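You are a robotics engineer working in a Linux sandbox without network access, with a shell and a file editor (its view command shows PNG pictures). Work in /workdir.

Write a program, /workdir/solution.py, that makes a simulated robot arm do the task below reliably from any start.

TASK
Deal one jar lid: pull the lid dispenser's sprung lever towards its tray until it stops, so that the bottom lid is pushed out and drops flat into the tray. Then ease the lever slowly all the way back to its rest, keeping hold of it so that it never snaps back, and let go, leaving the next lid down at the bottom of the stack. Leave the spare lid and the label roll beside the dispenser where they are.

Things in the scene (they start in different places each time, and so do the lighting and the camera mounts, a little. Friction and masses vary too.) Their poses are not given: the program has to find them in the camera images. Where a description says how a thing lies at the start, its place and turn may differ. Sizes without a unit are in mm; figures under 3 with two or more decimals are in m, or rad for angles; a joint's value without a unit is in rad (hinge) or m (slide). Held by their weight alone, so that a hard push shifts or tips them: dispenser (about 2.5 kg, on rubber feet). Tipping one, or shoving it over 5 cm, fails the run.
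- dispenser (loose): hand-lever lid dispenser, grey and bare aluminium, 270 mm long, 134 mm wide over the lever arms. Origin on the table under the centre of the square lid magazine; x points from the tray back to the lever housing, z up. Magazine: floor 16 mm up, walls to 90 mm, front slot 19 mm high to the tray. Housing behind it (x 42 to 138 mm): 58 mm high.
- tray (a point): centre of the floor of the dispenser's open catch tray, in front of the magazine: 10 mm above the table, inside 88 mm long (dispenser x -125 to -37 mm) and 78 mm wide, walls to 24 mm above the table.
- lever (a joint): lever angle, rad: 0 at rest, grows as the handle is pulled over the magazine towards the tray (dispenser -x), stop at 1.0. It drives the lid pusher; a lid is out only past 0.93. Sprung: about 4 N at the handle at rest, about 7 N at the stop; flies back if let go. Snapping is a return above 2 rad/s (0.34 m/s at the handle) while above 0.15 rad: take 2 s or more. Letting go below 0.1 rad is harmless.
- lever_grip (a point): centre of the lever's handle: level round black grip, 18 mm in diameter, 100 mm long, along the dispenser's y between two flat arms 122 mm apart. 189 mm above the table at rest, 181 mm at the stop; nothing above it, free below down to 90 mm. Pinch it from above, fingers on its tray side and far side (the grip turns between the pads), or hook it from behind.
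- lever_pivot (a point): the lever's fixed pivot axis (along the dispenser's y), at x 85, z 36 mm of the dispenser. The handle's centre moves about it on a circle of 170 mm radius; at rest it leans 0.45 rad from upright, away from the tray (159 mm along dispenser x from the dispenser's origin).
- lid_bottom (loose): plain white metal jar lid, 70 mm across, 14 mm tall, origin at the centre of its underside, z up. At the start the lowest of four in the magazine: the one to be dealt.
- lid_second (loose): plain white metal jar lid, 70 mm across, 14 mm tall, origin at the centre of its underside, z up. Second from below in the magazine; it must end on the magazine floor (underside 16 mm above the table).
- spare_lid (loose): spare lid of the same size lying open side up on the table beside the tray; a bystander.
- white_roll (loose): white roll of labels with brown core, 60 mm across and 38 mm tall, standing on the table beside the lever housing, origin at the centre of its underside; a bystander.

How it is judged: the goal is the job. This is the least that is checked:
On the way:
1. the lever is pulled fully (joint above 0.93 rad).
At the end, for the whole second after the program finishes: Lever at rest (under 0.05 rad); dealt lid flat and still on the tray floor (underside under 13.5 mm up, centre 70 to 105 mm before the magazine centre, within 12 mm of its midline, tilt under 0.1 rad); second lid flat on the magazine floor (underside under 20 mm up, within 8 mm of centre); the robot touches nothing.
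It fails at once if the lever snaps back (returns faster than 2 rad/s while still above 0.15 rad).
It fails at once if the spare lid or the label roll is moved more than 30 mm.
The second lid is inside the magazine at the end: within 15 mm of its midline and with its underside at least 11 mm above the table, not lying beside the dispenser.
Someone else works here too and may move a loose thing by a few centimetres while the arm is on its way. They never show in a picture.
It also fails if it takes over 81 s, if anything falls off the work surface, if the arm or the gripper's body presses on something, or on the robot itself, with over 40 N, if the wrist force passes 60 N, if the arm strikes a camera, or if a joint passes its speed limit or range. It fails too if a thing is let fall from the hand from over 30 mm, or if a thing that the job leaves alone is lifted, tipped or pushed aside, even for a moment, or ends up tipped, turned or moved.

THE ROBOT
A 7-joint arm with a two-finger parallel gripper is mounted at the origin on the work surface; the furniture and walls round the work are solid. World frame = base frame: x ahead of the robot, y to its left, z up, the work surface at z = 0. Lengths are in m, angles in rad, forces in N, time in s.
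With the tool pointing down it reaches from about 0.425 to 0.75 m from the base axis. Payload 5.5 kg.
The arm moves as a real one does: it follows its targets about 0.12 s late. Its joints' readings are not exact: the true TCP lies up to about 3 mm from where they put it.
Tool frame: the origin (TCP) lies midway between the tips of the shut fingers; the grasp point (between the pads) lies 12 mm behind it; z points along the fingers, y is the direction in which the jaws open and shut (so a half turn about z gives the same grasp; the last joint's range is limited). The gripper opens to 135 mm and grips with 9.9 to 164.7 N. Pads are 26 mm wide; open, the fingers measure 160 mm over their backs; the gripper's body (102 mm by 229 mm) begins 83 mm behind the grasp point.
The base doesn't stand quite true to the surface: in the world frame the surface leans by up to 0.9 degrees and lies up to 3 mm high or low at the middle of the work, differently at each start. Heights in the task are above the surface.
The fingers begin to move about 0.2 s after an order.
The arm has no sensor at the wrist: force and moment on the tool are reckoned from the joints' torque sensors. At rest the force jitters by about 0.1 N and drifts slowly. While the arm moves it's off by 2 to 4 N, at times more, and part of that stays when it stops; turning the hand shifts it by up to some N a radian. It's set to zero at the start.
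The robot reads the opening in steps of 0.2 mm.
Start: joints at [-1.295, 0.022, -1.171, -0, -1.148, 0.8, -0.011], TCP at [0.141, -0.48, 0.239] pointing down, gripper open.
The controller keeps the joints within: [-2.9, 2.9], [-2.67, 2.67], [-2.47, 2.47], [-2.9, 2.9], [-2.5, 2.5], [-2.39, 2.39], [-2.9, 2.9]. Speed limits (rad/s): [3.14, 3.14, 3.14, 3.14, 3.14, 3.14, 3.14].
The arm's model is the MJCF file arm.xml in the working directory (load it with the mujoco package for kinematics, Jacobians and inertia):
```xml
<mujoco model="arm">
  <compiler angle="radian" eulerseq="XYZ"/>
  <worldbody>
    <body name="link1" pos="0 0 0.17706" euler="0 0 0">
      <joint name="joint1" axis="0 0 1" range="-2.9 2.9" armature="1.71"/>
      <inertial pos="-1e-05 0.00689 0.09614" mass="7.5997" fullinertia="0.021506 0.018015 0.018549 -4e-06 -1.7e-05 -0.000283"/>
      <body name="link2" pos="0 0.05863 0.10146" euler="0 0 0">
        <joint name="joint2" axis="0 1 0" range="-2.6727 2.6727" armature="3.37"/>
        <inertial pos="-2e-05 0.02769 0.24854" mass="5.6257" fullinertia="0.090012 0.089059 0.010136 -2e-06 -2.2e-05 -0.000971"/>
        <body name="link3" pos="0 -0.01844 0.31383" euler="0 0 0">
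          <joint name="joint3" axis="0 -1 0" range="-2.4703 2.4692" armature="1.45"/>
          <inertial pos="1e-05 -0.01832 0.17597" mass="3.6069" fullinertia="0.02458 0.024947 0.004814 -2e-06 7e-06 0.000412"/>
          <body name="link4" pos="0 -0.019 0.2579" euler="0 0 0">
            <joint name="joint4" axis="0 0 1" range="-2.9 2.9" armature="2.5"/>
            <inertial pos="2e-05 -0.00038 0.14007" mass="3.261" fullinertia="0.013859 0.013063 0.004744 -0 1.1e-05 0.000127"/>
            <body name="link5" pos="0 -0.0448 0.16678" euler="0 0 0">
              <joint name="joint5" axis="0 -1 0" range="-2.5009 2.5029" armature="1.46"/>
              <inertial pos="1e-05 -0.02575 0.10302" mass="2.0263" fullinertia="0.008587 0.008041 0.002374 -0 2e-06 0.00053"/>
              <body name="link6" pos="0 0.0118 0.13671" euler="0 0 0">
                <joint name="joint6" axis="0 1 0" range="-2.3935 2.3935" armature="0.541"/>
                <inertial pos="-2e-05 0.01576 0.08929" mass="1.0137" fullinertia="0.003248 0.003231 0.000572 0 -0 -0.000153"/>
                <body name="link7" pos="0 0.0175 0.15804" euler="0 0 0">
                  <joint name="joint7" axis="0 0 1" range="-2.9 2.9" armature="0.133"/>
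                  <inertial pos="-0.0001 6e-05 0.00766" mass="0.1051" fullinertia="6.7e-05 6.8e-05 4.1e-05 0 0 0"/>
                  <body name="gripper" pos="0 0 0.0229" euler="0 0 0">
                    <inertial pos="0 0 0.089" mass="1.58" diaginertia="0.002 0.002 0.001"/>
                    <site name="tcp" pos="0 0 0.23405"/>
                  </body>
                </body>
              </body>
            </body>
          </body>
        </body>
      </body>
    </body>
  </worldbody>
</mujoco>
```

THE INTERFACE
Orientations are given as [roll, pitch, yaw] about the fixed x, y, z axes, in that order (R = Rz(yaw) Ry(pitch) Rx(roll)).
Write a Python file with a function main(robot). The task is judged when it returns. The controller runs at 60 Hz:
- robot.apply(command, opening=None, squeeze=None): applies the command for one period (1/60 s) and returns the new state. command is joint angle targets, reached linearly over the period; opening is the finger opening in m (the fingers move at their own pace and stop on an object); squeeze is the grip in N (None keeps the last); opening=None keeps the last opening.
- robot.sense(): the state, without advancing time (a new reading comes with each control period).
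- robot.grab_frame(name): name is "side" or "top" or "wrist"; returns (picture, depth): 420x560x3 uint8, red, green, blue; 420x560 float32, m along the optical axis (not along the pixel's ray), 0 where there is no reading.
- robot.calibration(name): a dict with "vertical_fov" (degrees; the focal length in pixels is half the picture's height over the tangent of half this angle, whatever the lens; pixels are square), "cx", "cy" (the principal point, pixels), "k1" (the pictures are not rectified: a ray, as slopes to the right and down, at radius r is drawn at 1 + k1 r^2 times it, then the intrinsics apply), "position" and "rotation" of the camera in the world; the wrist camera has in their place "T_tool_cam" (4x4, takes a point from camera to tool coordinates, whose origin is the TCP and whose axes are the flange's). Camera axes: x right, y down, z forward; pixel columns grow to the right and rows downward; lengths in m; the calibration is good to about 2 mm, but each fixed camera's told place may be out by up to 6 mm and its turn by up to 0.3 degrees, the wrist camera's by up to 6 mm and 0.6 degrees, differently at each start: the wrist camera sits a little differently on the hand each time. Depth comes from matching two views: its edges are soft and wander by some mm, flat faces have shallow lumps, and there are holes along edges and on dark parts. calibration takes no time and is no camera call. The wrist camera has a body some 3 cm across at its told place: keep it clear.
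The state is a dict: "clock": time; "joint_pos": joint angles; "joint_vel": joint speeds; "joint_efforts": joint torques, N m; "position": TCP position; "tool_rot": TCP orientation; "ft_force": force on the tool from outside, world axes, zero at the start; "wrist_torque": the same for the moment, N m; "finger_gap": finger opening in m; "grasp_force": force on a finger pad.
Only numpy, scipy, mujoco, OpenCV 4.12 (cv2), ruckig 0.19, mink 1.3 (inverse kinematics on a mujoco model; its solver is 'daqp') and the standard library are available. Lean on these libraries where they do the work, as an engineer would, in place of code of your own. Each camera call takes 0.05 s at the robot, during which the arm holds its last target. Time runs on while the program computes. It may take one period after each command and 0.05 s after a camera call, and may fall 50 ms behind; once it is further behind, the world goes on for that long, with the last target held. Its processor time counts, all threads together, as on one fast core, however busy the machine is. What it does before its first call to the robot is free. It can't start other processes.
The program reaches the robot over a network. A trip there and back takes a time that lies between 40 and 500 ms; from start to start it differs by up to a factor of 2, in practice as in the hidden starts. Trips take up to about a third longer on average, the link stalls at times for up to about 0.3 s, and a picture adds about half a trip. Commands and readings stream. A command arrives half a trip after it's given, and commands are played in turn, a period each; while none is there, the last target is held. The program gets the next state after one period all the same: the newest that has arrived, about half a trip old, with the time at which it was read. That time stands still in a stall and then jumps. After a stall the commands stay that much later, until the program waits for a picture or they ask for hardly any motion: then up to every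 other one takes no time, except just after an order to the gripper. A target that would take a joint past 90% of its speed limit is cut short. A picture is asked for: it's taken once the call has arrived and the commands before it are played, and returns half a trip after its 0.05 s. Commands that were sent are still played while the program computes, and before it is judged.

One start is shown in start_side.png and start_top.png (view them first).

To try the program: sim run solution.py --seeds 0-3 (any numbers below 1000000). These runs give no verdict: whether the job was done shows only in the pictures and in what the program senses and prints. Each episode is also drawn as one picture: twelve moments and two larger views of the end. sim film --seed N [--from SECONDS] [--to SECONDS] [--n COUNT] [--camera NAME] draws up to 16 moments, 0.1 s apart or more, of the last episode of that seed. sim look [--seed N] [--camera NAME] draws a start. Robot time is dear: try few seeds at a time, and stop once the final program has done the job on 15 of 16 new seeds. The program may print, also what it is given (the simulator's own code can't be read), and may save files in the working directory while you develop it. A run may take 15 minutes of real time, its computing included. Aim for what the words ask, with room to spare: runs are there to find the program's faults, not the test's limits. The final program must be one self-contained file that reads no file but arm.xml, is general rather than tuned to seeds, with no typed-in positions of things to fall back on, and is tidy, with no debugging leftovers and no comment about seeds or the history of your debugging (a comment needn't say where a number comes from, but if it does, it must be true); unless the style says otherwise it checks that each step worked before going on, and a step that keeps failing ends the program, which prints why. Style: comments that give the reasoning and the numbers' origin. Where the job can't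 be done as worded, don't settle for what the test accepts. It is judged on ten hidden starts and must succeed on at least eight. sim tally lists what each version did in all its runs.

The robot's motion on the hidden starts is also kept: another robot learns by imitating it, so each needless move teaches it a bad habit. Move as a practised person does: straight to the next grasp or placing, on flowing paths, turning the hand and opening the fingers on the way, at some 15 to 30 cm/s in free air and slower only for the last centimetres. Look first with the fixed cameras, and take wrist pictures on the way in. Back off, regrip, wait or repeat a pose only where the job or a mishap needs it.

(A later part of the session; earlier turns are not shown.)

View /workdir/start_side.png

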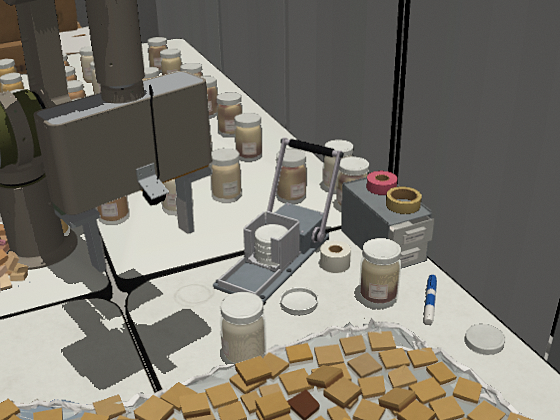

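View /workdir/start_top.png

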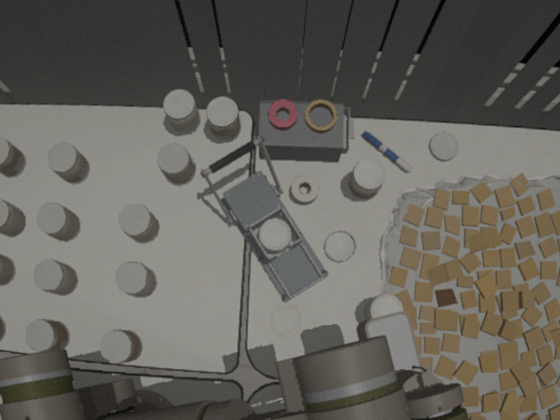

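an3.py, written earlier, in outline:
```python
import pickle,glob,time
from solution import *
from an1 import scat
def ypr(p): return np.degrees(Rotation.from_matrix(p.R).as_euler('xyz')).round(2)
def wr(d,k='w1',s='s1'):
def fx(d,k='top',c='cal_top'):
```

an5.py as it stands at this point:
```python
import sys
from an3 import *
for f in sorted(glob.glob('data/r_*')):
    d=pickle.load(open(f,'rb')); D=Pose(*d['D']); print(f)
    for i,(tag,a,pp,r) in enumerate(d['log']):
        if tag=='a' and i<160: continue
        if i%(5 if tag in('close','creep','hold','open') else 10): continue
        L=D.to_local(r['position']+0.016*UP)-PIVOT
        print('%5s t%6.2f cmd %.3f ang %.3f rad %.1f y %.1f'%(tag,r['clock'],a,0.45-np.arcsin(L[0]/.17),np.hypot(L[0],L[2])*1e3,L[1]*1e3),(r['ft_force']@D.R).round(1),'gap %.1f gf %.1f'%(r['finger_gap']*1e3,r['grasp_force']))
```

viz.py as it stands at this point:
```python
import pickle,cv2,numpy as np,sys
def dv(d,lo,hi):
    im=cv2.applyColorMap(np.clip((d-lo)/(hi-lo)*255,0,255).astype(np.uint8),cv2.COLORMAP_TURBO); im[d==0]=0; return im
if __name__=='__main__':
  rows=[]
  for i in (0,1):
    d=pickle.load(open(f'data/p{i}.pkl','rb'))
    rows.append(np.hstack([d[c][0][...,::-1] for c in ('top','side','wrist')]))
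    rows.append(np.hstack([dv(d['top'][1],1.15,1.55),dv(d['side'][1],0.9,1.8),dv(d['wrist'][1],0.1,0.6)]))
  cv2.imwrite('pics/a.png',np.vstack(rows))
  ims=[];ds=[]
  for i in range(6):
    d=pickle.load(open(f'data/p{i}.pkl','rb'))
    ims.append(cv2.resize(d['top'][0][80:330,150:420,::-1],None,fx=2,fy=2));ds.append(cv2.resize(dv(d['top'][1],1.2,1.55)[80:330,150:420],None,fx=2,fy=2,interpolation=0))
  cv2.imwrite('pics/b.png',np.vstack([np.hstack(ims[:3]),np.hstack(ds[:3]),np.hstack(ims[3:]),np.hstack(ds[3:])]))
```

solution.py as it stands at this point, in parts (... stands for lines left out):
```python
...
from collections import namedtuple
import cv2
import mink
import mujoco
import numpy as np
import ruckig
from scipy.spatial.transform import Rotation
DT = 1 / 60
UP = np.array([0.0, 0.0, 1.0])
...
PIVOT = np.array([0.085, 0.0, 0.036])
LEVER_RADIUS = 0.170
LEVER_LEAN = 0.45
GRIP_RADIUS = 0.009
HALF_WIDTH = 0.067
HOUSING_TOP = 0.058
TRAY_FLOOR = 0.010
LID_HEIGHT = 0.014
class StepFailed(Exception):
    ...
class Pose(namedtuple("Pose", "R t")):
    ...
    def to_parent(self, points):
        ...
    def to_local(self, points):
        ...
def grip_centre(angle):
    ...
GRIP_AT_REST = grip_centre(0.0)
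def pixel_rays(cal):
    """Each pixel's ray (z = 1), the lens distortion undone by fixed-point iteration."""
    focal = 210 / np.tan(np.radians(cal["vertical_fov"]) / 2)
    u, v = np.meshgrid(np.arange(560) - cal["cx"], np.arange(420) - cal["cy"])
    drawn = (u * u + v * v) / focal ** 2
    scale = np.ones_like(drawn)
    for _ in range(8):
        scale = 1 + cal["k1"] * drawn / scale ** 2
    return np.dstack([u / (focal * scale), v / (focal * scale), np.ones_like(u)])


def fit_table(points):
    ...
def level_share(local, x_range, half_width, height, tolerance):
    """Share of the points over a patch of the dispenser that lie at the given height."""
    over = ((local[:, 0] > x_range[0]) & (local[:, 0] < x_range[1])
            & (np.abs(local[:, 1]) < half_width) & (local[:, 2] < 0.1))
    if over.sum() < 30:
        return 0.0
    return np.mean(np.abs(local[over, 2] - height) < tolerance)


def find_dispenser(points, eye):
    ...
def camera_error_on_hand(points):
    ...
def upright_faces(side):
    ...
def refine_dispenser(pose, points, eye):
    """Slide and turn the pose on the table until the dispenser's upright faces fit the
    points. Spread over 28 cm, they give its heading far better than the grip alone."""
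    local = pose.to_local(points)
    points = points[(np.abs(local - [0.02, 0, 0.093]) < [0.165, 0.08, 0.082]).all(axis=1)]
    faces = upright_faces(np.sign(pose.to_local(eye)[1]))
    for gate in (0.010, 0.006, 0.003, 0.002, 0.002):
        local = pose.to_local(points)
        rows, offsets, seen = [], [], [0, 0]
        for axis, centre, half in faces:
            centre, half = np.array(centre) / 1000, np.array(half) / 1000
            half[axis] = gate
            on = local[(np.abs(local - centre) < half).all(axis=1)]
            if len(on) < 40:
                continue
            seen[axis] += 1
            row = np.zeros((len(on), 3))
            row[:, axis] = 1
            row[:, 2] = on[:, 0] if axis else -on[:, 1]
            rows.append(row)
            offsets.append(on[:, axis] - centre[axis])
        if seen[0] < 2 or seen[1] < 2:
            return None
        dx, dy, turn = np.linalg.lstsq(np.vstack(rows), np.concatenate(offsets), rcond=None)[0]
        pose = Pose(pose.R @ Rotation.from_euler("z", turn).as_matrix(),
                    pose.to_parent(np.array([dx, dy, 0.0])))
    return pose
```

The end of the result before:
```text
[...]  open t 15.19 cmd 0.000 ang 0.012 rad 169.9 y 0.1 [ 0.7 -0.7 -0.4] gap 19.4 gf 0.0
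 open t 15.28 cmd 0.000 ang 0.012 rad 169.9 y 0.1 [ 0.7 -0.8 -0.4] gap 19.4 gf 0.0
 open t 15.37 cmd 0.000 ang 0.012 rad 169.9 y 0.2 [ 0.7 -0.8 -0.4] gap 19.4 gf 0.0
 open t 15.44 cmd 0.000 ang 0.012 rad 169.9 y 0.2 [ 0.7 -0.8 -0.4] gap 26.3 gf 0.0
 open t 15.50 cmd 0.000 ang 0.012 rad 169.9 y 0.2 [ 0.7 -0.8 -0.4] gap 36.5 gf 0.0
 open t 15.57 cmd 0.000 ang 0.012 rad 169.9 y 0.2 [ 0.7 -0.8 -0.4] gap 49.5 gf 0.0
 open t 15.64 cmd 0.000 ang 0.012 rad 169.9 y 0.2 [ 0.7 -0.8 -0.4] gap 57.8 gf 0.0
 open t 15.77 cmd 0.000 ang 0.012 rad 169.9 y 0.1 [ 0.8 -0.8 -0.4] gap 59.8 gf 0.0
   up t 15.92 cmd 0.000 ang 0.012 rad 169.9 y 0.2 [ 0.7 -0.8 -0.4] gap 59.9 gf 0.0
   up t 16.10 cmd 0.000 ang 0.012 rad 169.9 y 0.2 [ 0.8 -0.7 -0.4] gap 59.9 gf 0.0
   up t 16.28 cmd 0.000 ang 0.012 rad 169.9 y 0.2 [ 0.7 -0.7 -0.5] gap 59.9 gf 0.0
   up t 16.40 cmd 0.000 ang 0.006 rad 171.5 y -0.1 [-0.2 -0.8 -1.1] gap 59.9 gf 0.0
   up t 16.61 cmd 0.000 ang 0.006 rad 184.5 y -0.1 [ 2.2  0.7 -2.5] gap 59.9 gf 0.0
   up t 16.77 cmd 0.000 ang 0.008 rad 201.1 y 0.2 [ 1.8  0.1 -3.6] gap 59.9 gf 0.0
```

```bash
cd /workdir; cat > an6.py <<'E'
from an3 import *
ims=[]
for f in sorted(glob.glob('data/r_*')):
    d=pickle.load(open(f,'rb')); D=Pose(*d['D']); cal=d['cal_wrist'];T=cal['T_tool_cam']; e=None
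    for k in('hover','stop','end'):
        dp=d['pics'][k][1]; s=d['pics'][k+'s']; ims.append(d['pics'][k][0][...,::-1])
        P=Pose(T[:3,:3],T[:3,3]).to_parent((pixel_rays(cal)*dp[...,None])[dp>0])
        e=e or camera_error_on_hand(P); tool=Pose(Rotation.from_euler('xyz',s['tool_rot']).as_matrix(),s['position'])
        L=D.to_local(tool.to_parent(e.to_local(P)))*1e3
        def med(ax,x,y,z): 
            m=(L[:,0]>x[0])&(L[:,0]<x[1])&(L[:,1]>y[0])&(L[:,1]<y[1])&(L[:,2]>z[0])&(L[:,2]<z[1]); return float(round(np.median(L[m,ax]),1)) if m.any() else None,int(m.sum())
        print(f,k,'trayend',med(0,(-140,-118),(-32,32),(13,21)),'magnear',med(1,(-30,30),(30,55),(30,85)),'house',med(2,(55,125),(-30,30),(40,70)),'stack',med(2,(-20,20),(-20,20),(40,90)),'tray',med(2,(-110,-85),(-20,20),(0,40)))
cv2.imwrite('pics/a.png',np.vstack([np.hstack(ims[i:i+3]) for i in range(0,len(ims),3)]))
E
python an6.py
```

View /workdir/pics/a.png

```text
data/r_2155.pkl hover trayend (-125.6, 213) magnear (41.6, 526) house (58.5, 2598) stack (69.9, 1018) tray (10.6, 405)
data/r_2155.pkl stop trayend (-124.4, 215) magnear (42.5, 348) house (58.3, 3950) stack (67.9, 673) tray (22.3, 781)
data/r_2155.pkl end trayend (-132.7, 210) magnear (43.1, 487) house (58.6, 2561) stack (56.5, 872) tray (23.0, 459)
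data/r_3026.pkl hover trayend (-125.3, 202) magnear (41.7, 437) house (58.5, 2566) stack (69.9, 1037) tray (10.8, 453)
data/r_3026.pkl stop trayend (-124.5, 226) magnear (42.9, 366) house (56.6, 3763) stack (66.3, 466) tray (20.6, 764)
data/r_3026.pkl end trayend (-128.4, 228) magnear (40.1, 388) house (58.6, 2561) stack (56.5, 958) tray (22.9, 497)
```

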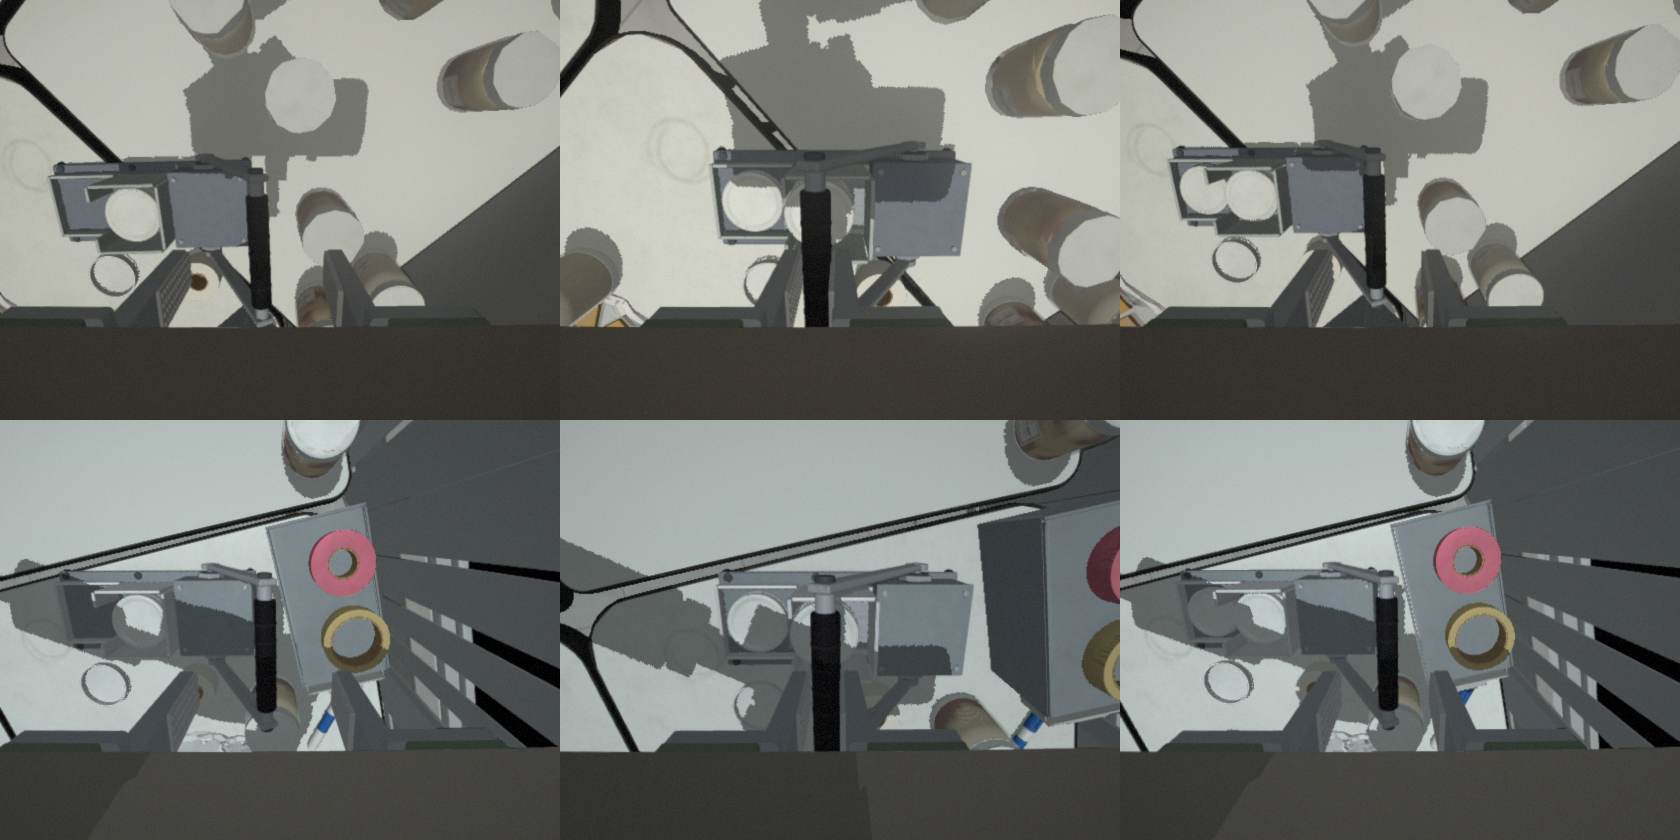

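```bash
cd /workdir; cat > solution.py <<'E'
"""Deal one jar lid: take the dispenser's lever, pull it to its stop, ease it back.

  1. The top camera finds the lever's grip, the only slim bar at its height.
  2. The hand sweeps to just above it. A wrist picture there gives the dispenser's
     pose relative to the fingers, also if someone has moved it meanwhile.
  3. The fingers close loosely round the grip, follow its circle until they feel the
     stop, and follow it slowly back. The hand stays upright: the grip turns in it.
  4. The hand lets go and lifts off; a last wrist picture checks tray and stack.

Units are m, rad, N and s. The dispenser's frame is that of the task description.
"""
from collections import namedtuple

import cv2
import mink
import mujoco
import numpy as np
import ruckig
from scipy.spatial.transform import Rotation

DT = 1 / 60
UP = np.array([0.0, 0.0, 1.0])
ATTEMPTS = 3

# The dispenser, from the task description.
PIVOT = np.array([0.085, 0.0, 0.036])
LEVER_RADIUS = 0.170
LEVER_LEAN = 0.45
HALF_WIDTH = 0.067
HOUSING_TOP = 0.058
MAGAZINE_FLOOR = 0.016
TRAY_FLOOR = 0.010
LID_HEIGHT = 0.014

# The hold. A firm pinch would pass the arm's few mm of tracking error on to the loose
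# dispenser. With 2 mm of play round the 18 mm grip, the spring keeps the grip on the
# far pad, the near pad cages it, and the dispenser feels little more than its spring.
HOLD_GAP = 0.020
SQUEEZE = 20.0         # the fingers only give way well above the lever's 7 N
OPEN_GAP = 0.090       # 36 mm of room on either side of the grip
GRIP_DEPTH = 0.016     # fingertips below the grip's centre
HOVER = 0.050          # fingertips above the grip's centre for the wrist pictures
TAKE_UP_ANGLE = 0.03   # closing draws the lever about 4 mm, which loads the far pad
SINK = 0.014           # how far the pads slide down the grip on the return

# The stop is at 1.0. The hand aims 3 mm past it: the arm yields by that much with under
# 10 N. The further aims are only used if the stop is not felt.
PULL_AIMS = (1.02, 1.035, 1.05, 1.065)

# Pad forces. With one pad loaded the reading is half that load, and free of the 2 to 4 N
# error of the wrist force: the spring alone shows as 1.5 to 4.5.
PAD_LOADED = 0.7
PAD_STOP_RISE = 1.2
PAD_JAMMED = 10.0
BUMP_FORCE = 15.0      # wrist force that can only be a finger landing on something

# The longest a command's effect takes to be read: trip, stall, arm and finger lag.
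FEEDBACK_TIME = 1.5

# Limits of speed, acceleration and jerk: along a path in m, for the lever in rad.
TRAVEL = (0.28, 0.6, 2.5)
SHORT_MOVE = (0.15, 0.5, 2.5)
PULL = (0.75, 1.2, 2.5)        # 13 cm/s at the grip, about 3 cm/s on meeting the stop
EASE_BACK = (0.45, 1.0, 3.0)   # 3 s in all, under a quarter of the snapping speed


class StepFailed(Exception):
    """A step did not work, and trying again did not or would not help."""


class Pose(namedtuple("Pose", "R t")):
    """A frame: its axes (the columns of R) and its origin in the parent frame."""

    def to_parent(self, points):
        return points @ self.R.T + self.t

    def to_local(self, points):
        return (points - self.t) @ self.R


def turn_about_z(angle):
    return Rotation.from_euler("z", angle).as_matrix()


def grip_centre(angle):
    """Centre of the grip in the dispenser's frame at a lever angle."""
    lean = LEVER_LEAN - angle
    return PIVOT + LEVER_RADIUS * np.array([np.sin(lean), 0.0, np.cos(lean)])


GRIP_AT_REST = grip_centre(0.0)


# ------------------------------------------------------------------ seeing

def pixel_rays(cal):
    """Each pixel's ray (z = 1), the lens distortion undone by fixed-point iteration."""
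    focal = 210 / np.tan(np.radians(cal["vertical_fov"]) / 2)
    u, v = np.meshgrid(np.arange(560) - cal["cx"], np.arange(420) - cal["cy"])
    drawn = (u * u + v * v) / focal ** 2
    scale = np.ones_like(drawn)
    for _ in range(8):
        scale = 1 + cal["k1"] * drawn / scale ** 2
    return np.dstack([u / (focal * scale), v / (focal * scale), np.ones_like(u)])


def depth_points(depth, rays):
    """The pixels that have a reading, as points in the camera's frame."""
    return (rays * depth[..., None])[depth > 0]


def fit_table(points):
    """The table as a frame with z up. It is the largest surface within 2 cm of z = 0,
    so a shrinking band round the fit sheds the low things that lie on it."""
    low = points[np.abs(points[:, 2]) < 0.02][::10]
    if len(low) < 300:
        return None
    design = np.c_[low[:, :2], np.ones(len(low))]
    plane = np.array([0.0, 0.0, np.median(low[:, 2])])
    for band in (0.010, 0.006, 0.004, 0.003, 0.003):
        near = np.abs(design @ plane - low[:, 2]) < band
        plane = np.linalg.lstsq(design[near], low[near, 2], rcond=None)[0]
    return Pose(Rotation.from_rotvec([plane[1], -plane[0], 0]).as_matrix(), plane[2] * UP)


def level_share(local, x_range, half_width, height, tolerance):
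    """Share of the points over a patch of the dispenser that lie at the given height.
    Lever and fingers are left out: over these patches they are above 10 cm."""
    over = ((local[:, 0] > x_range[0]) & (local[:, 0] < x_range[1])
            & (np.abs(local[:, 1]) < half_width) & (local[:, 2] < 0.1))
    if over.sum() < 30:
        return 0.0
    return np.mean(np.abs(local[over, 2] - height) < tolerance)


def find_dispenser(points, eye):
    """Rough pose (some mm, a degree or two) of the dispenser with its lever at rest, from
    world points seen by a camera at `eye`. None if it is not there."""
    table = fit_table(points)
    if table is None:
        return None
    points, eye = table.to_local(points), table.to_local(eye)
    level = points[np.abs(points[:, 2] - GRIP_AT_REST[2] - 0.004) < 0.014, :2]
    if len(level) < 50:
        return None
    # Group the points at the grip's height, bridging the holes on the black rubber.
    cells = ((level - level.min(axis=0)) / 0.004).astype(int)
    grid = np.zeros(cells.max(axis=0) + 1, np.uint8)
    grid[cells[:, 0], cells[:, 1]] = 1
    count, labels = cv2.connectedComponents(cv2.dilate(grid, np.ones((5, 5), np.uint8)))
    labels = labels[cells[:, 0], cells[:, 1]]
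    best, best_share = None, 0.6
    for label in range(1, count):
        bar = level[labels == label]
        if len(bar) < 50:
            continue
        middle = bar.mean(axis=0)
        along, across = np.linalg.svd(bar - middle, full_matrices=False)[2]
        if along @ (eye[:2] - middle) < 0:
            along = -along
        far, near = np.percentile((bar - middle) @ along, [0.5, 99.5])
        if not 0.05 < near - far < 0.16 or np.std((bar - middle) @ across) > 0.009:
            continue
        # Measure from the end nearer the camera: the hand may hide the other.
        centre = middle + (near - HALF_WIDTH) * along
        around = points[np.abs(points[:, :2] - centre).max(axis=1) < 0.15]
        # The housing's flat top tells on which side of the bar the dispenser lies.
        for x_axis in (across, -across):
            pose = Pose(turn_about_z(np.arctan2(x_axis[1], x_axis[0])),
                        np.append(centre - GRIP_AT_REST[0] * x_axis, 0.0))
            share = level_share(pose.to_local(around), (0.055, 0.125), 0.03, HOUSING_TOP, 0.01)
            if share > best_share:
                best, best_share = pose, share
    if best is None:
        return None
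    return Pose(table.R @ best.R, table.to_parent(best.t))


def upright_faces(side):
    """Flat faces seen from above the grip by a camera on the dispenser's +y (side = 1) or
    -y (side = -1). Each is the axis of its normal and a patch clear of its soft edges,
    as centre and half size in mm. The magazine's side walls (37 inside, 42 outside) were
    measured in wrist depth pictures; the other places are in the task description."""
    return [
        (0, (-125, 0, 17), (0, 32, 4)),             # tray's end wall
        (0, (42, 0, 74), (0, 32, 11)),              # magazine's back wall
        (1, (-95, -39 * side, 17), (25, 0, 4)),     # tray's far wall
        (1, (0, -37 * side, 80), (30, 0, 6)),       # magazine's far wall
        (1, (0, 42 * side, 58), (30, 0, 27)),       # magazine's near wall
        (1, (130, -61 * side, 120), (30, 0, 50)),   # far lever arm
    ]


def refine_dispenser(pose, points, eye):
    """Slide and turn the pose on the table until the dispenser's upright faces fit the
    points. Spread over 28 cm, they give its heading better than the grip alone does.
    None if too few of them are found."""
    points = points[(np.abs(pose.to_local(points) - [0.02, 0, 0.093])
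                     < [0.165, 0.08, 0.082]).all(axis=1)]
    faces = upright_faces(np.sign(pose.to_local(eye)[1]))
    for gate in (0.010, 0.006, 0.003, 0.002, 0.002):
        local = pose.to_local(points)
        rows, offsets, seen = [], [], [0, 0]
        for axis, centre, half in faces:
            centre, half = np.array(centre) / 1000, np.array(half) / 1000
            half[axis] = gate
            on = local[(np.abs(local - centre) < half).all(axis=1)]
            if len(on) < 40:
                continue
            seen[axis] += 1
            # How a small shift in x and y and a small turn move the face along its normal.
            row = np.zeros((len(on), 3))
            row[:, axis] = 1
            row[:, 2] = on[:, 0] if axis else -on[:, 1]
            rows.append(row)
            offsets.append(on[:, axis] - centre[axis])
        if seen[0] < 1 or seen[1] < 2:
            return None
        dx, dy, turn = np.linalg.lstsq(np.vstack(rows), np.concatenate(offsets), rcond=None)[0]
        pose = Pose(pose.R @ turn_about_z(turn), pose.to_parent(np.array([dx, dy, 0.0])))
    return pose


def seen_tool_frame(points):
    """The true tool frame within the one that the wrist camera's calibration gives.

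    That is only good to 6 mm and 0.6 degrees, but the camera sees the open fingers: the
    pads' faces lie evenly about y = 0, and the fingers' near sides on a line along y.
    Errors in these two would strain the lever; the others mainly change where on the
    pads the grip sits. None if the fingers are not both seen."""
    pads = points[(np.abs(points - [0, 0, -0.030]) < [0.025, 0.070, 0.018]).all(axis=1)]
    faces, sides = [], []
    for sign in (-1, 1):
        finger = pads[sign * pads[:, 1] > 0.02]
        if len(finger) < 200:
            return None
        behind = np.percentile(finger[:, 0], 90) - finger[:, 0]
        faces.append(np.median(finger[(behind > 0.004) & (behind < 0.016), 1]))
        outside = sign * (finger[:, 1] - faces[-1])
        sides.append(np.median(finger[(outside > 0.003) & (outside < 0.010), :2], axis=0))
    dx, dy = sides[1] - sides[0]
    return Pose(turn_about_z(np.arctan2(-dx, dy)), np.array([0.0, np.mean(faces), 0.0]))


def survey(robot):
    """Rough pose of the dispenser from a fixed camera; the top one sees it best."""
    for name in ("top", "side", "top"):
        cal = robot.calibration(name)
        camera = Pose(Rotation.from_euler("xyz", cal["rotation"]).as_matrix(),
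                      np.asarray(cal["position"]))
        points = depth_points(robot.grab_frame(name)[1], pixel_rays(cal))
        pose = find_dispenser(camera.to_parent(points), camera.t)
        if pose is not None:
            return pose
    raise StepFailed("the fixed cameras do not show the dispenser")


class View(namedtuple("View", "pose local")):
    """A wrist picture: the dispenser's pose, and the points in the dispenser's frame."""

    def stack_holds(self, lids):
        """Whether the stack's top is level at the height of that many lids on the floor."""
        top = MAGAZINE_FLOOR + lids * LID_HEIGHT
        return level_share(self.local, (-0.02, 0.02), 0.02, top, 0.004) > 0.8

    def lid_in_tray(self):
        """Whether a lid lies flat on the tray's floor; wherever it lies, it covers this patch."""
        return level_share(self.local, (-0.100, -0.075), 0.015, TRAY_FLOOR + LID_HEIGHT, 0.003) > 0.8


def wrist_view(arm):
    """Take a wrist picture with the fingers open. None if the dispenser is not made out."""
    cal = arm.robot.calibration("wrist")
    camera = Pose(cal["T_tool_cam"][:3, :3], cal["T_tool_cam"][:3, 3])
    arm.hold(0.15)  # the arm is 0.12 s behind its targets
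    depth = arm.robot.grab_frame("wrist")[1]
    state = arm.robot.sense()
    tool = Pose(Rotation.from_euler("xyz", state["tool_rot"]).as_matrix(), state["position"])
    points = camera.to_parent(depth_points(depth, pixel_rays(cal)))
    seen_tool = seen_tool_frame(points)
    if seen_tool is None:
        return None
    points, eye = (tool.to_parent(seen_tool.to_local(p)) for p in (points, camera.t))
    pose = find_dispenser(points, eye)
    if pose is not None:
        pose = refine_dispenser(pose, points, eye)
    return None if pose is None else View(pose, pose.to_local(points))


def look(arm):
    """A wrist view of the dispenser. If there is none, rise: the hand then hides less."""
    for attempt in range(ATTEMPTS):
        if attempt:
            arm.sweep(arm.position + 0.04 * UP, SHORT_MOVE)
        view = wrist_view(arm)
        if view is not None:
            return view
    raise StepFailed("the wrist camera does not show the dispenser with its lever at rest")


# ------------------------------------------------------------------ moving

def timed(start, end, limits):
    """A jerk-limited move from rest to rest, sampled once per control period."""
    request = ruckig.InputParameter(1)
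    request.current_position, request.target_position = [start], [end]
    request.max_velocity, request.max_acceleration, request.max_jerk = ([v] for v in limits)
    move = ruckig.Trajectory(1)
    ruckig.Ruckig(1).calculate(request, move)
    times = DT * np.arange(1, int(move.duration / DT) + 2)
    return [move.at_time(min(t, move.duration))[0][0] for t in times]


class Arm:
    """Streams TCP targets with the hand pointing down. `position` and `yaw` are the last
    target; `state` is the newest reading, which trails it by a network trip or more."""

    def __init__(self, robot):
        self.ik = mink.Configuration(mujoco.MjModel.from_xml_path("arm.xml"))
        self.task = mink.FrameTask("tcp", "site", position_cost=1.0, orientation_cost=0.5)
        self.robot = robot
        self.state = robot.sense()
        self.ik.update(self.state["joint_pos"])
        self.position, self.yaw = np.array(self.state["position"]), self.state["tool_rot"][2]
        self.opening = None

    def set_fingers(self, opening):
        """Send an order to the fingers along with the next target."""
        self.opening = opening

    def step(self, position):
        """Command one period. The IK takes the least joint motion from the last target."""
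        self.position = position
        self.task.set_target(mink.SE3.from_rotation_and_translation(
            mink.SO3.from_rpy_radians(np.pi, 0.0, self.yaw), position))
        for _ in range(2):
            self.ik.integrate_inplace(mink.solve_ik(self.ik, [self.task], DT, "daqp", 1e-6), DT)
        self.state = self.robot.apply(self.ik.q, self.opening, self.opening and SQUEEZE)
        self.opening = None

    def hold(self, seconds, until=lambda: False):
        """Keep the target for that long at most; True as soon as `until` is."""
        for _ in range(round(seconds / DT)):
            if until():
                return True
            self.step(self.position)
        return False

    def sweep(self, goal, limits, via=None, yaw=None, watch=lambda time_left: True):
        """Move to the goal, turning on the way, along a curve that rounds off the corner
        `via`. `watch` is asked each period whether to go on; False if it said no."""
        start, start_yaw = self.position, self.yaw
        via = (start + goal) / 2 if via is None else via
        turn = 0.0 if yaw is None else yaw - start_yaw
        u = np.linspace(0, 1, 400)[:, None]
        curve = (1 - u) ** 2 * start + 2 * u * (1 - u) * via + u ** 2 * goal
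        run = np.r_[0, np.cumsum(np.linalg.norm(np.diff(curve, axis=0), axis=1))]
        progress = timed(0.0, run[-1], limits)
        for i, done in enumerate(progress):
            if not watch((len(progress) - i) * DT):
                return False
            self.yaw = start_yaw + turn * done / run[-1]
            self.step(np.array([np.interp(done, run, axis) for axis in curve.T]))
        return True


class Lever:
    """The hand's work on the lever of a dispenser at a known pose."""

    def __init__(self, arm, pose):
        self.arm, self.pose = arm, pose
        self.aim = TAKE_UP_ANGLE
        self.above = pose.to_parent(GRIP_AT_REST) + HOVER * UP
        # The jaws open along the dispenser's x; of the two such grasps take the nearer.
        heading = np.arctan2(pose.R[1, 0], pose.R[0, 0])
        self.yaw = arm.yaw + (heading - arm.yaw) % np.pi - np.pi / 2

    def tcp_at(self, angle):
        return self.pose.to_parent(grip_centre(angle)) - GRIP_DEPTH * UP

    def angle(self):
        """The lever's angle by the newest reading: upright pads fix only the grip's x."""
        x = self.pose.to_local(self.arm.state["position"])[0] - PIVOT[0]
        return LEVER_LEAN - np.arcsin(np.clip(x / LEVER_RADIUS, -1, 1))

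    def pad_force(self):
        return self.arm.state["grasp_force"]

    def approach(self):
        """Sweep to above the grip in a shallow arch, so as to arrive heading down."""
        self.arm.set_fingers(OPEN_GAP)
        self.arm.sweep(self.above, TRAVEL, via=self.above + 0.04 * UP, yaw=self.yaw)

    def take(self):
        """Come down round the grip, closing on the way. True if the spring is felt."""
        arm, goal = self.arm, self.tcp_at(self.aim)
        idle_force = arm.state["ft_force"]
        closing = False

        def watch(time_left):
            nonlocal closing
            # The fingers need some 0.55 s to shut, so they meet the grip once the hand is there.
            if time_left < 0.3 and not closing:
                arm.set_fingers(HOLD_GAP)
                closing = True
            return np.linalg.norm(arm.state["ft_force"] - idle_force) < BUMP_FORCE

        def held():
            return (arm.state["finger_gap"] < HOLD_GAP + 0.003
                    and PAD_LOADED < self.pad_force() < PAD_JAMMED)

        # Any sideways correction is made first, while the fingertips are above the grip.
        via = np.append(goal[:2], arm.position[2])
        return (arm.sweep(goal, SHORT_MOVE, via=via, yaw=self.yaw, watch=watch)
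                and arm.hold(FEEDBACK_TIME, until=held))

    def pull(self):
        """Pull until the stop is felt: the pad force rises over what the spring took just
        before it. False if the lever jams on the way or no stop is found."""
        spring = []

        def at_stop():
            if 0.8 < self.angle() < 0.95:
                spring.append(self.pad_force())
            return (self.angle() > 0.96 and len(spring) > 0
                    and self.pad_force() > np.median(spring) + PAD_STOP_RISE)

        for aim in PULL_AIMS:
            for self.aim in timed(self.aim, aim, PULL):
                self.arm.step(self.tcp_at(self.aim))
                if at_stop():
                    return True
                if self.pad_force() > PAD_JAMMED:
                    return False
            if self.arm.hold(FEEDBACK_TIME, until=at_stop):
                return True
        return False

    def ease_back(self):
        """Lead the lever back to its rest. True once it is read to be there.

        The turning grip rubs down the far pad by 9 mm a radian. While the lever leans over
        the tray, that friction would lift the dispenser and let it slide. So the pads sink
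        faster than the grip rubs, most at first, and the friction holds the dispenser down."""
        pulled = self.aim
        for self.aim in timed(pulled, 0.0, EASE_BACK):
            sunk = SINK * pulled * (1 - (self.aim / pulled) ** 2)
            self.arm.step(self.tcp_at(self.aim) - sunk * UP)
        return self.arm.hold(FEEDBACK_TIME, until=lambda: self.angle() < 0.05)

    def let_go(self):
        """Open and lift straight off, starting when the fingers do (0.2 s after the order)."""
        self.arm.set_fingers(OPEN_GAP)
        self.arm.hold(0.2)
        self.arm.sweep(np.append(self.arm.position[:2], self.above[2]), SHORT_MOVE)


def work_lever(lever):
    """One stroke, from above the grip and back to there. Returns what went wrong, if anything."""
    trouble = None
    if not lever.take():
        trouble = "the fingers did not get hold of the grip"
    else:
        if not lever.pull():
            trouble = "the lever jammed or its stop was not felt"
        if not lever.ease_back():
            raise StepFailed("the lever is not back at rest; holding on so that it cannot snap")
    lever.let_go()
    return trouble


def deal_lid(robot):
    arm = Arm(robot)
    Lever(arm, survey(robot)).approach()
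    view = look(arm)
    for _ in range(ATTEMPTS):
        trouble = work_lever(Lever(arm, view.pose))
        view = look(arm)
        if view.lid_in_tray() and view.stack_holds(3):
            return
        # Another stroke is only safe while the stack is whole: else it deals a second lid.
        if view.lid_in_tray():
            raise StepFailed("a lid is in the tray, but the stack has not come down level")
        if not view.stack_holds(4):
            raise StepFailed("the bottom lid has left the stack, but is not flat in the tray")
        print("No lid dealt:", trouble or "the lid stayed in the magazine")
    raise StepFailed(f"no lid came out in {ATTEMPTS} tries")


def main(robot):
    try:
        deal_lid(robot)
        print("Done: one lid flat in the tray, the stack down, the lever at rest.")
    except StepFailed as reason:
        print("Stopped:", reason)
E
cat > wrap.py <<'E'

# ---- dev logging wrapper
import pickle as _pk
_main=main; _L={'log':[],'pics':[],'poses':[],'marks':[]}
class _R:
    def __init__(s,r): s.r=r
    def __getattr__(s,k): return getattr(s.r,k)
    def apply(s,*a):
        st=s.r.apply(*a); _L['log'].append(st); return st
    def grab_frame(s,n):
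        f=s.r.grab_frame(n); _L['pics'].append((n,f,s.r.sense(),s.r.calibration(n))); return f
_wv=wrist_view; _sv=survey
def wrist_view(arm):
    v=_wv(arm)
    if v is None: print('NO VIEW'); return v
    p=_L['poses'][-1]; p=Pose(*p); _L['poses'].append(tuple(v.pose)); R=p.R.T@v.pose.R
    print('t%.1f shift mm'%arm.state['clock'],(1e3*(p.to_local(v.pose.to_parent(GRIP_AT_REST))-GRIP_AT_REST)).round(1),'turn %.2f'%np.degrees(R[1,0]),'tray',v.lid_in_tray(),'3:',v.stack_holds(3),'4:',v.stack_holds(4))
    return v
def survey(r):
    p=_sv(r); print('at',p.t.round(3),'yaw %.0f'%np.degrees(np.arctan2(p.R[1,0],p.R[0,0])))
    p=_disturb(p); _L['poses'].append(tuple(p)); return p
def _disturb(p): return p
def _mk(n):
    f=getattr(Lever,n)
    def g(self):
        _L['marks'].append((n,len(_L['log']))); r=f(self)
        if n in('take','pull','ease_back'): print(' ',n,r,'t%.2f aim %.3f ang %.3f gf %.1f'%(self.arm.state['clock'],self.aim,self.angle(),self.pad_force()))
        return r
    setattr(Lever,n,g)
for _n in('approach','take','pull','ease_back','let_go'): _mk(_n)
def main(robot):
    _main(_R(robot)); _pk.dump(_L,open('data/s_%d.pkl'%(-_L['poses'][0][1][1]*1e4),'wb'))
E
cat > an7.py <<'E'
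import sys
from an3 import *
for f in sys.argv[2:]:
    d=pickle.load(open(f,'rb')); D=Pose(*d['poses'][1]); print(f); M={i:n for n,i in d['marks']}
    for i,r in enumerate(d['log']):
        if i in M: print('--',M[i])
        if i<d['marks'][1][1] or i%int(sys.argv[1]): continue
        L=D.to_local(r['position']+0.016*UP)-PIVOT; a=0.45-np.arcsin(L[0]/.17)
        print('t%6.2f ang %.3f dz %.1f y %.1f'%(r['clock'],a,(L[2]+.036-grip_centre(a)[2])*1e3,L[1]*1e3),(r['ft_force']@D.R).round(1),'gap %.1f gf %.1f'%(r['finger_gap']*1e3,r['grasp_force']))
E
python - <<'E'
from an3 import *
for i in range(6):
    d=pickle.load(open(f'data/p{i}.pkl','rb'))
    for c in('top','side'):
        p=find_dispenser(*fx(d,c,'cal_'+c)); print(i,c,p and (p.t,ypr(p)))
E
cat solution.py wrap.py > dev.py; sim run dev.py --seeds 0-1; python an7.py 8 data/s_*
```

```text
0 top (array([ 0.4233, -0.2789,  0.0101]), array([  0.12,  -0.05, -10.18]))
0 side None
1 top (array([ 0.4171, -0.2589, -0.0002]), array([-0.43, -0.18, 23.29]))
1 side (array([ 0.4236, -0.2554, -0.0071]), array([-0.42, -0.81, 23.68]))
2 top (array([ 0.3988, -0.2045,  0.0002]), array([ 0.35,  0.74, 47.38]))
2 side (array([ 0.4053, -0.2142, -0.001 ]), array([ 0.41,  0.53, 47.66]))
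3 top (array([ 0.4338, -0.3009,  0.0118]), array([  0.01,   0.13, -12.83]))
3 side (array([ 0.4279, -0.308 ,  0.0013]), array([  0.13,  -0.25, -10.21]))
4 top (array([ 0.4457, -0.2456, -0.0027]), array([-0.42,  0.67, -9.56]))
4 side None
5 top (array([ 0.4409, -0.2105, -0.0013]), array([0.09, 0.11, 3.  ]))
5 side (array([ 0.4382, -0.2084,  0.0054]), array([ 0.49, -0.23,  2.35]))
seed 0: ran (14.68 s, 0.07 s of it while the program computed)
  peaks (forces smoothed over 0.04 s; joint_speed as a share of its limit): {'wrist_N': 14.94, 'joint_speed': 0.26}
  printed:
    at [ 0.434 -0.301  0.012] yaw -13
    t2.9 shift mm [-3.2 -4.7 -9.8] turn -0.01 tray False 3: False 4: True
      take True t5.34 aim 0.030 ang 0.015 gf 5.0
      pull True t8.00 aim 1.020 ang 1.002 gf 4.0
      ease_back True t11.11 aim 0.000 ang 0.048 gf 2.8
    t12.5 shift mm [-0.   0.2  1. ] turn -0.10 tray True 3: True 4: False
    Done: one lid flat in the tray, the stack down, the lever at rest.
seed 1: ran (15.35 s, 0.07 s of it while the program computed)
  peaks (forces smoothed over 0.04 s; joint_speed as a share of its limit): {'wrist_N': 18.43, 'joint_speed': 0.21}
  printed:
    at [ 0.399 -0.205  0.   ] yaw 47
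    t3.2 shift mm [ -2.7 -12.1  -0.9] turn 1.06 tray False 3: False 4: True
      take True t5.78 aim 0.030 ang 0.026 gf 3.8
      pull True t8.52 aim 1.020 ang 1.002 gf 4.0
      ease_back True t11.71 aim 0.000 ang 0.050 gf 1.7
    t13.1 shift mm [-0.1  0.8  0.7] turn 0.01 tray True 3: True 4: False
    Done: one lid flat in the tray, the stack down, the lever at rest.
seed 0 drawn, picture: /workdir/pics/film_18_0.png
seed 1 drawn, picture: /workdir/pics/film_18_1.png
2 run
data/s_2045.pkl
-- approach
-- take
t  4.01 ang -0.010 dz 68.7 y 13.4 [ 4.9  1.4 -0.9] gap 90.0 gf 0.0
t  4.16 ang -0.014 dz 68.9 y 12.5 [ 5.2  1.4 -1.3] gap 90.0 gf 0.0
t  4.27 ang -0.014 dz 68.9 y 12.4 [ 5.1  1.5 -1.3] gap 90.0 gf 0.0
t  4.42 ang -0.015 dz 68.9 y 12.3 [ 4.9  1.7 -1.5] gap 90.0 gf 0.0
t  4.55 ang -0.014 dz 68.4 y 12.5 [ 5.   1.6 -1.8] gap 90.0 gf 0.0
t  4.69 ang -0.017 dz 67.6 y 11.8 [ 4.7  1.7 -1.2] gap 90.0 gf 0.0
t  4.81 ang -0.009 dz 62.5 y 8.4 [5.6 1.5 1. ] gap 90.0 gf 0.0
t  4.95 ang 0.011 dz 46.0 y 3.8 [ 3.1 -0.6 -0.4] gap 90.0 gf 0.0
t  5.05 ang 0.021 dz 32.7 y 2.1 [3.3 0.6 1.4] gap 90.0 gf 0.0
t  5.21 ang 0.029 dz 11.5 y 0.9 [4.9 0.6 0.2] gap 90.0 gf 0.0
t  5.35 ang 0.031 dz 2.2 y 0.6 [4.2 1.  1.4] gap 90.0 gf 0.0
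t  5.48 ang 0.031 dz -1.9 y 0.4 [3.6 0.9 1.8] gap 77.6 gf 0.0
t  5.60 ang 0.031 dz -1.5 y 0.3 [3.3 1.5 1.9] gap 54.9 gf 0.0
t  5.75 ang 0.028 dz -0.2 y -0.1 [14.7  4.  12. ] gap 25.7 gf 5.3
-- pull
t  5.86 ang 0.026 dz 0.5 y -0.8 [11.6  4.2  9.1] gap 20.7 gf 4.4
t  5.99 ang 0.026 dz 0.6 y -0.8 [11.3  4.9  9.5] gap 20.2 gf 4.4
t  6.13 ang 0.026 dz 0.6 y -0.8 [11.3  4.8  9.5] gap 20.2 gf 4.4
t  6.28 ang 0.026 dz 0.6 y -0.8 [11.3  4.9  9.4] gap 20.2 gf 4.4
t  6.40 ang 0.026 dz 0.6 y -0.8 [11.2  4.8  9.5] gap 20.2 gf 4.4
t  6.54 ang 0.026 dz 0.8 y -0.8 [9.  4.9 3. ] gap 20.2 gf 2.8
t  6.68 ang 0.038 dz 0.9 y -1.5 [8.1 5.5 2. ] gap 20.0 gf 2.4
t  6.79 ang 0.051 dz 1.1 y -2.5 [8.6 5.3 0.7] gap 20.0 gf 2.3
t  6.93 ang 0.091 dz 1.4 y -3.2 [11.9  6.2  3.8] gap 20.2 gf 3.2
t  7.06 ang 0.148 dz 1.6 y -3.7 [12.   3.   5.3] gap 20.2 gf 3.6
t  7.22 ang 0.245 dz 1.8 y -4.1 [10.6  1.3  7.1] gap 20.2 gf 3.7
t  7.33 ang 0.327 dz 1.6 y -4.2 [9.6 1.9 7.2] gap 20.2 gf 3.4
t  7.48 ang 0.440 dz 1.3 y -4.3 [9.  2.3 6.3] gap 20.2 gf 3.1
t  7.61 ang 0.535 dz 1.0 y -4.3 [9.6 1.7 5.3] gap 20.0 gf 2.9
t  7.72 ang 0.623 dz 0.8 y -4.3 [ 9.9 -0.4  6.5] gap 20.0 gf 2.8
t  7.84 ang 0.709 dz 0.6 y -4.3 [9.6 0.6 6. ] gap 20.0 gf 2.7
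t  8.00 ang 0.817 dz 0.4 y -4.2 [ 8.8 -1.6  6.3] gap 20.0 gf 2.6
t  8.13 ang 0.894 dz 0.3 y -3.8 [ 9.2 -1.9  6.4] gap 20.0 gf 2.6
t  8.27 ang 0.951 dz 0.2 y -3.4 [ 8.6 -0.7  5.4] gap 20.0 gf 2.6
t  8.39 ang 0.985 dz 0.2 y -3.2 [ 8.  -1.   5.8] gap 20.0 gf 2.5
-- ease_back
t  8.53 ang 1.004 dz 0.2 y -3.2 [12.7  0.4  9.8] gap 20.2 gf 4.9
t  8.69 ang 1.007 dz 0.3 y -3.3 [18.  2. 12.] gap 20.2 gf 7.5
t  8.81 ang 1.007 dz 0.3 y -3.3 [18.1  2.1 12.2] gap 20.2 gf 7.5
t  8.94 ang 1.007 dz 0.3 y -3.3 [18.   2.2 12.3] gap 20.2 gf 7.5
t  9.07 ang 1.007 dz 0.3 y -3.3 [18.   2.2 12.2] gap 20.2 gf 7.5
t  9.19 ang 1.007 dz 0.3 y -3.3 [18.   2.1 12.2] gap 20.2 gf 7.5
t  9.32 ang 1.007 dz 0.3 y -3.3 [18.   2.2 12.2] gap 20.2 gf 7.5
t  9.48 ang 0.994 dz -0.9 y -2.8 [ 7.  -1.3  5. ] gap 20.2 gf 2.4
t  9.62 ang 0.952 dz -1.5 y -2.9 [8.8 3.  3.8] gap 20.0 gf 2.8
t  9.75 ang 0.897 dz -2.4 y -2.8 [ 7.7 -0.2  6.3] gap 20.0 gf 2.3
t  9.80 ang 0.873 dz -3.0 y -2.4 [ 6.3 -1.2  5.4] gap 20.0 gf 2.4
t 10.01 ang 0.779 dz -5.6 y -0.8 [ 6.1 -0.5  3.3] gap 20.0 gf 2.4
t 10.15 ang 0.712 dz -7.2 y -0.3 [ 7.5 -1.4  4.1] gap 20.0 gf 2.2
t 10.26 ang 0.665 dz -8.2 y -0.2 [ 7.1 -1.5  4.2] gap 20.0 gf 2.3
t 10.40 ang 0.613 dz -9.1 y -0.1 [ 6.9 -1.4  4.6] gap 20.0 gf 2.4
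t 10.56 ang 0.549 dz -10.1 y -0.1 [8.5 0.  4.8] gap 20.0 gf 2.4
t 10.64 ang 0.511 dz -10.7 y -0.1 [ 8.4 -0.4  4.4] gap 20.0 gf 2.5
t 10.80 ang 0.439 dz -11.6 y -0.2 [ 8.5 -1.1  6. ] gap 20.0 gf 2.6
t 10.93 ang 0.382 dz -12.1 y -0.2 [ 9.2 -0.8  4.8] gap 20.0 gf 2.7
t 11.07 ang 0.318 dz -12.7 y -0.3 [10.2 -0.5  4.3] gap 20.0 gf 2.8
t 11.21 ang 0.254 dz -13.3 y -0.3 [ 8.3 -1.1  3. ] gap 20.0 gf 2.7
t 11.35 ang 0.191 dz -13.9 y -0.3 [ 8.  -2.1  0.4] gap 20.0 gf 2.4
t 11.47 ang 0.136 dz -14.3 y -0.2 [ 6.8 -4.9 -1.5] gap 20.0 gf 1.9
t 11.61 ang 0.083 dz -14.7 y 0.2 [ 7.1 -3.2 -2.3] gap 20.0 gf 1.8
-- let_go
t 11.75 ang 0.040 dz -14.7 y 0.6 [ 6.7 -2.6 -3.6] gap 20.0 gf 1.7
t 11.85 ang 0.020 dz -14.7 y 0.8 [ 5.2 -2.6 -3.1] gap 20.0 gf 1.7
t 11.99 ang 0.007 dz -14.7 y 1.0 [ 3.9 -2.6 -1.9] gap 20.0 gf 0.9
t 12.15 ang 0.005 dz -14.6 y 1.1 [ 1.8 -1.3 -0.7] gap 20.0 gf 0.0
t 12.28 ang 0.004 dz -14.6 y 1.1 [ 1.8 -1.3 -0.7] gap 20.0 gf 0.0
t 12.42 ang 0.004 dz -14.6 y 1.1 [ 1.7 -1.3 -0.6] gap 24.3 gf 0.0
t 12.55 ang 0.002 dz -14.2 y 0.6 [ 1.8 -1.  -0.5] gap 48.4 gf 0.0
t 12.68 ang -0.008 dz -9.8 y -2.0 [2.8 1.1 0.1] gap 73.4 gf 0.0
t 12.79 ang -0.015 dz 0.4 y -3.9 [ 1.8  1.3 -1.2] gap 88.4 gf 0.0
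t 12.94 ang -0.008 dz 15.7 y -2.2 [ 3.9  0.6 -1.1] gap 90.0 gf 0.0
t 13.08 ang -0.004 dz 35.6 y -1.4 [ 3.6  0.2 -0.1] gap 90.0 gf 0.0
data/s_3008.pkl
-- approach
-- take
t  3.66 ang -0.009 dz 76.6 y 5.6 [ 2.5 -0.5 -0.8] gap 90.0 gf 0.0
t  3.75 ang -0.009 dz 76.5 y 5.7 [ 2.4 -0.3 -0.9] gap 90.0 gf 0.0
t  3.87 ang -0.010 dz 76.5 y 5.7 [ 2.4 -0.5 -0.8] gap 90.0 gf 0.0
t  4.05 ang -0.010 dz 76.5 y 5.7 [ 2.4 -0.4 -0.8] gap 90.0 gf 0.0
t  4.15 ang -0.012 dz 76.7 y 5.6 [ 1.7  0.2 -0.6] gap 90.0 gf 0.0
t  4.33 ang -0.013 dz 66.7 y 5.0 [ 2.2  0.2 -1.3] gap 90.0 gf 0.0
t  4.43 ang 0.003 dz 53.5 y 4.0 [ 1.7  0.2 -1.4] gap 90.0 gf 0.0
t  4.58 ang 0.010 dz 32.9 y 3.0 [ 2.1 -0.5 -0.8] gap 90.0 gf 0.0
t  4.73 ang 0.017 dz 13.9 y 2.3 [ 1.2 -0.2 -0.2] gap 90.0 gf 0.0
t  4.83 ang 0.021 dz 5.8 y 1.5 [ 1.5 -0.5 -1.4] gap 90.0 gf 0.0
t  4.98 ang 0.026 dz 0.6 y 0.6 [ 1.2 -0.6 -1.7] gap 77.6 gf 0.0
t  5.12 ang 0.028 dz 0.3 y 0.1 [ 1.1 -0.6 -1.2] gap 51.7 gf 0.0
t  5.21 ang 0.028 dz 0.3 y 0.0 [ 1.  -0.8 -1.1] gap 33.1 gf 0.0
-- pull
t  5.39 ang 0.016 dz 2.1 y -0.4 [10.7  6.   7.9] gap 20.3 gf 4.9
t  5.51 ang 0.016 dz 2.2 y -0.4 [10.7  5.9  7.7] gap 20.2 gf 4.9
t  5.66 ang 0.016 dz 2.2 y -0.4 [10.7  5.9  7.7] gap 20.2 gf 4.9
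t  5.78 ang 0.016 dz 2.2 y -0.4 [10.7  5.9  7.7] gap 20.2 gf 4.9
t  5.92 ang 0.016 dz 2.2 y -0.4 [10.7  5.9  7.7] gap 20.2 gf 4.9
t  6.03 ang 0.018 dz 2.3 y -0.4 [7.7 5.2 1.7] gap 20.2 gf 3.3
t  6.19 ang 0.028 dz 2.4 y -0.1 [8.6 1.6 1.6] gap 20.2 gf 3.4
t  6.32 ang 0.051 dz 2.5 y -0.2 [9.3 3.  2.8] gap 20.2 gf 3.6
t  6.46 ang 0.097 dz 2.8 y -0.2 [10.5  4.   5.6] gap 20.2 gf 4.1
t  6.60 ang 0.166 dz 3.0 y -0.2 [10.4  2.5  6.8] gap 20.2 gf 4.0
t  6.70 ang 0.229 dz 2.7 y -0.4 [10.2  3.3  6.2] gap 20.2 gf 3.8
t  6.85 ang 0.335 dz 2.2 y -0.6 [8.2 1.8 4.9] gap 20.2 gf 3.4
t  6.99 ang 0.442 dz 1.7 y -0.7 [7.2 0.9 5.1] gap 20.2 gf 3.1
t  7.12 ang 0.537 dz 1.4 y -0.8 [6.8 1.4 5.5] gap 20.2 gf 2.9
t  7.23 ang 0.624 dz 1.0 y -0.8 [8.1 2.2 4.3] gap 20.0 gf 2.8
t  7.36 ang 0.716 dz 0.8 y -0.8 [ 7.8 -0.1  4.2] gap 20.0 gf 2.7
t  7.51 ang 0.816 dz 0.5 y -0.8 [8.7 0.8 4. ] gap 20.0 gf 2.6
t  7.65 ang 0.895 dz 0.3 y -0.7 [8.7 0.8 3.7] gap 20.0 gf 2.5
t  7.79 ang 0.957 dz 0.1 y -0.5 [8.4 1.2 3.1] gap 20.0 gf 2.5
t  7.92 ang 0.993 dz -0.0 y -0.3 [ 8.8 -0.   3.4] gap 20.0 gf 2.5
-- ease_back
t  8.06 ang 1.003 dz -0.2 y -0.4 [12.   2.7  8.6] gap 20.2 gf 4.1
t  8.19 ang 1.004 dz -0.2 y -0.5 [13.1  3.3  9.6] gap 20.2 gf 4.7
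t  8.31 ang 1.004 dz -0.2 y -0.5 [13.   3.1  9.8] gap 20.2 gf 4.7
t  8.44 ang 1.004 dz -0.3 y -0.5 [13.   3.1  9.8] gap 20.2 gf 4.7
t  8.60 ang 1.004 dz -0.2 y -0.5 [13.1  3.1  9.9] gap 20.2 gf 4.7
t  8.71 ang 1.004 dz -0.2 y -0.5 [13.1  3.1  9.8] gap 20.2 gf 4.7
t  8.82 ang 1.004 dz -0.3 y -0.5 [13.   3.1  9.5] gap 20.2 gf 4.7
t  8.97 ang 0.986 dz -0.6 y -1.5 [9.7 5.9 0.8] gap 20.2 gf 3.3
t  9.11 ang 0.950 dz -1.2 y -2.0 [6.2 1.8 2.5] gap 20.0 gf 2.4
t  9.25 ang 0.888 dz -2.7 y -2.5 [ 5.4 -0.5  4.8] gap 20.0 gf 2.2
t  9.40 ang 0.812 dz -4.7 y -2.0 [ 6.2 -1.9  3.6] gap 20.0 gf 2.2
t  9.53 ang 0.746 dz -6.5 y -1.2 [ 7.2 -3.   2.7] gap 20.0 gf 2.3
t  9.65 ang 0.692 dz -7.7 y -0.7 [ 6.  -3.8  3.3] gap 20.0 gf 2.3
t  9.78 ang 0.632 dz -9.0 y -0.4 [ 6.5 -4.   2.4] gap 20.0 gf 2.1
t  9.93 ang 0.568 dz -10.0 y -0.3 [ 6.7 -3.4  6. ] gap 20.0 gf 2.4
t 10.06 ang 0.506 dz -10.7 y -0.3 [ 5.8 -2.6  5.1] gap 20.0 gf 2.4
t 10.18 ang 0.450 dz -11.4 y -0.2 [ 7.1 -1.6  5.1] gap 20.0 gf 2.5
t 10.32 ang 0.385 dz -11.9 y -0.3 [ 7.6 -2.6  6.1] gap 20.0 gf 2.7
t 10.46 ang 0.324 dz -12.3 y -0.4 [ 7.5 -1.6  4.7] gap 20.0 gf 2.8
t 10.57 ang 0.274 dz -12.7 y -0.5 [ 7.2 -2.4  5. ] gap 20.0 gf 2.9
t 10.66 ang 0.233 dz -13.0 y -0.5 [ 8.3 -3.4  4.8] gap 20.0 gf 2.9
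t 10.85 ang 0.148 dz -13.6 y -0.6 [ 6.7 -3.3  4.6] gap 20.0 gf 2.9
t 10.97 ang 0.095 dz -13.9 y -0.6 [ 7.3 -3.8  1.8] gap 20.0 gf 2.8
t 11.11 ang 0.049 dz -14.3 y -0.6 [ 6.6 -3.9  0.2] gap 20.0 gf 2.8
-- let_go
t 11.27 ang 0.014 dz -14.5 y -0.6 [ 5.5 -5.3 -0.7] gap 20.0 gf 2.6
t 11.40 ang 0.003 dz -14.8 y -0.5 [ 3.7 -3.7  0.5] gap 20.0 gf 1.8
t 11.51 ang 0.003 dz -15.0 y -0.2 [ 3.1 -3.4 -0.3] gap 20.0 gf 1.5
t 11.66 ang 0.003 dz -15.0 y -0.1 [ 2.4 -3.4 -1.4] gap 20.0 gf 1.2
t 11.79 ang 0.006 dz -15.3 y 0.4 [ 0.8 -0.9 -1.9] gap 37.1 gf 0.0
t 11.89 ang 0.003 dz -14.3 y 0.3 [ 2.4 -1.1 -2.6] gap 56.7 gf 0.0
t 12.06 ang 0.004 dz -6.7 y 0.4 [ 2.  -0.6 -4. ] gap 86.6 gf 0.0
t 12.18 ang 0.002 dz 5.7 y 0.3 [ 1.9 -0.5 -3.5] gap 89.6 gf 0.0
t 12.32 ang 0.002 dz 26.4 y 0.5 [ 0.2  1.4 -1.2] gap 90.0 gf 0.0
t 12.45 ang 0.003 dz 44.2 y 0.6 [ 1.1  0.3 -1.1] gap 90.0 gf 0.0
```

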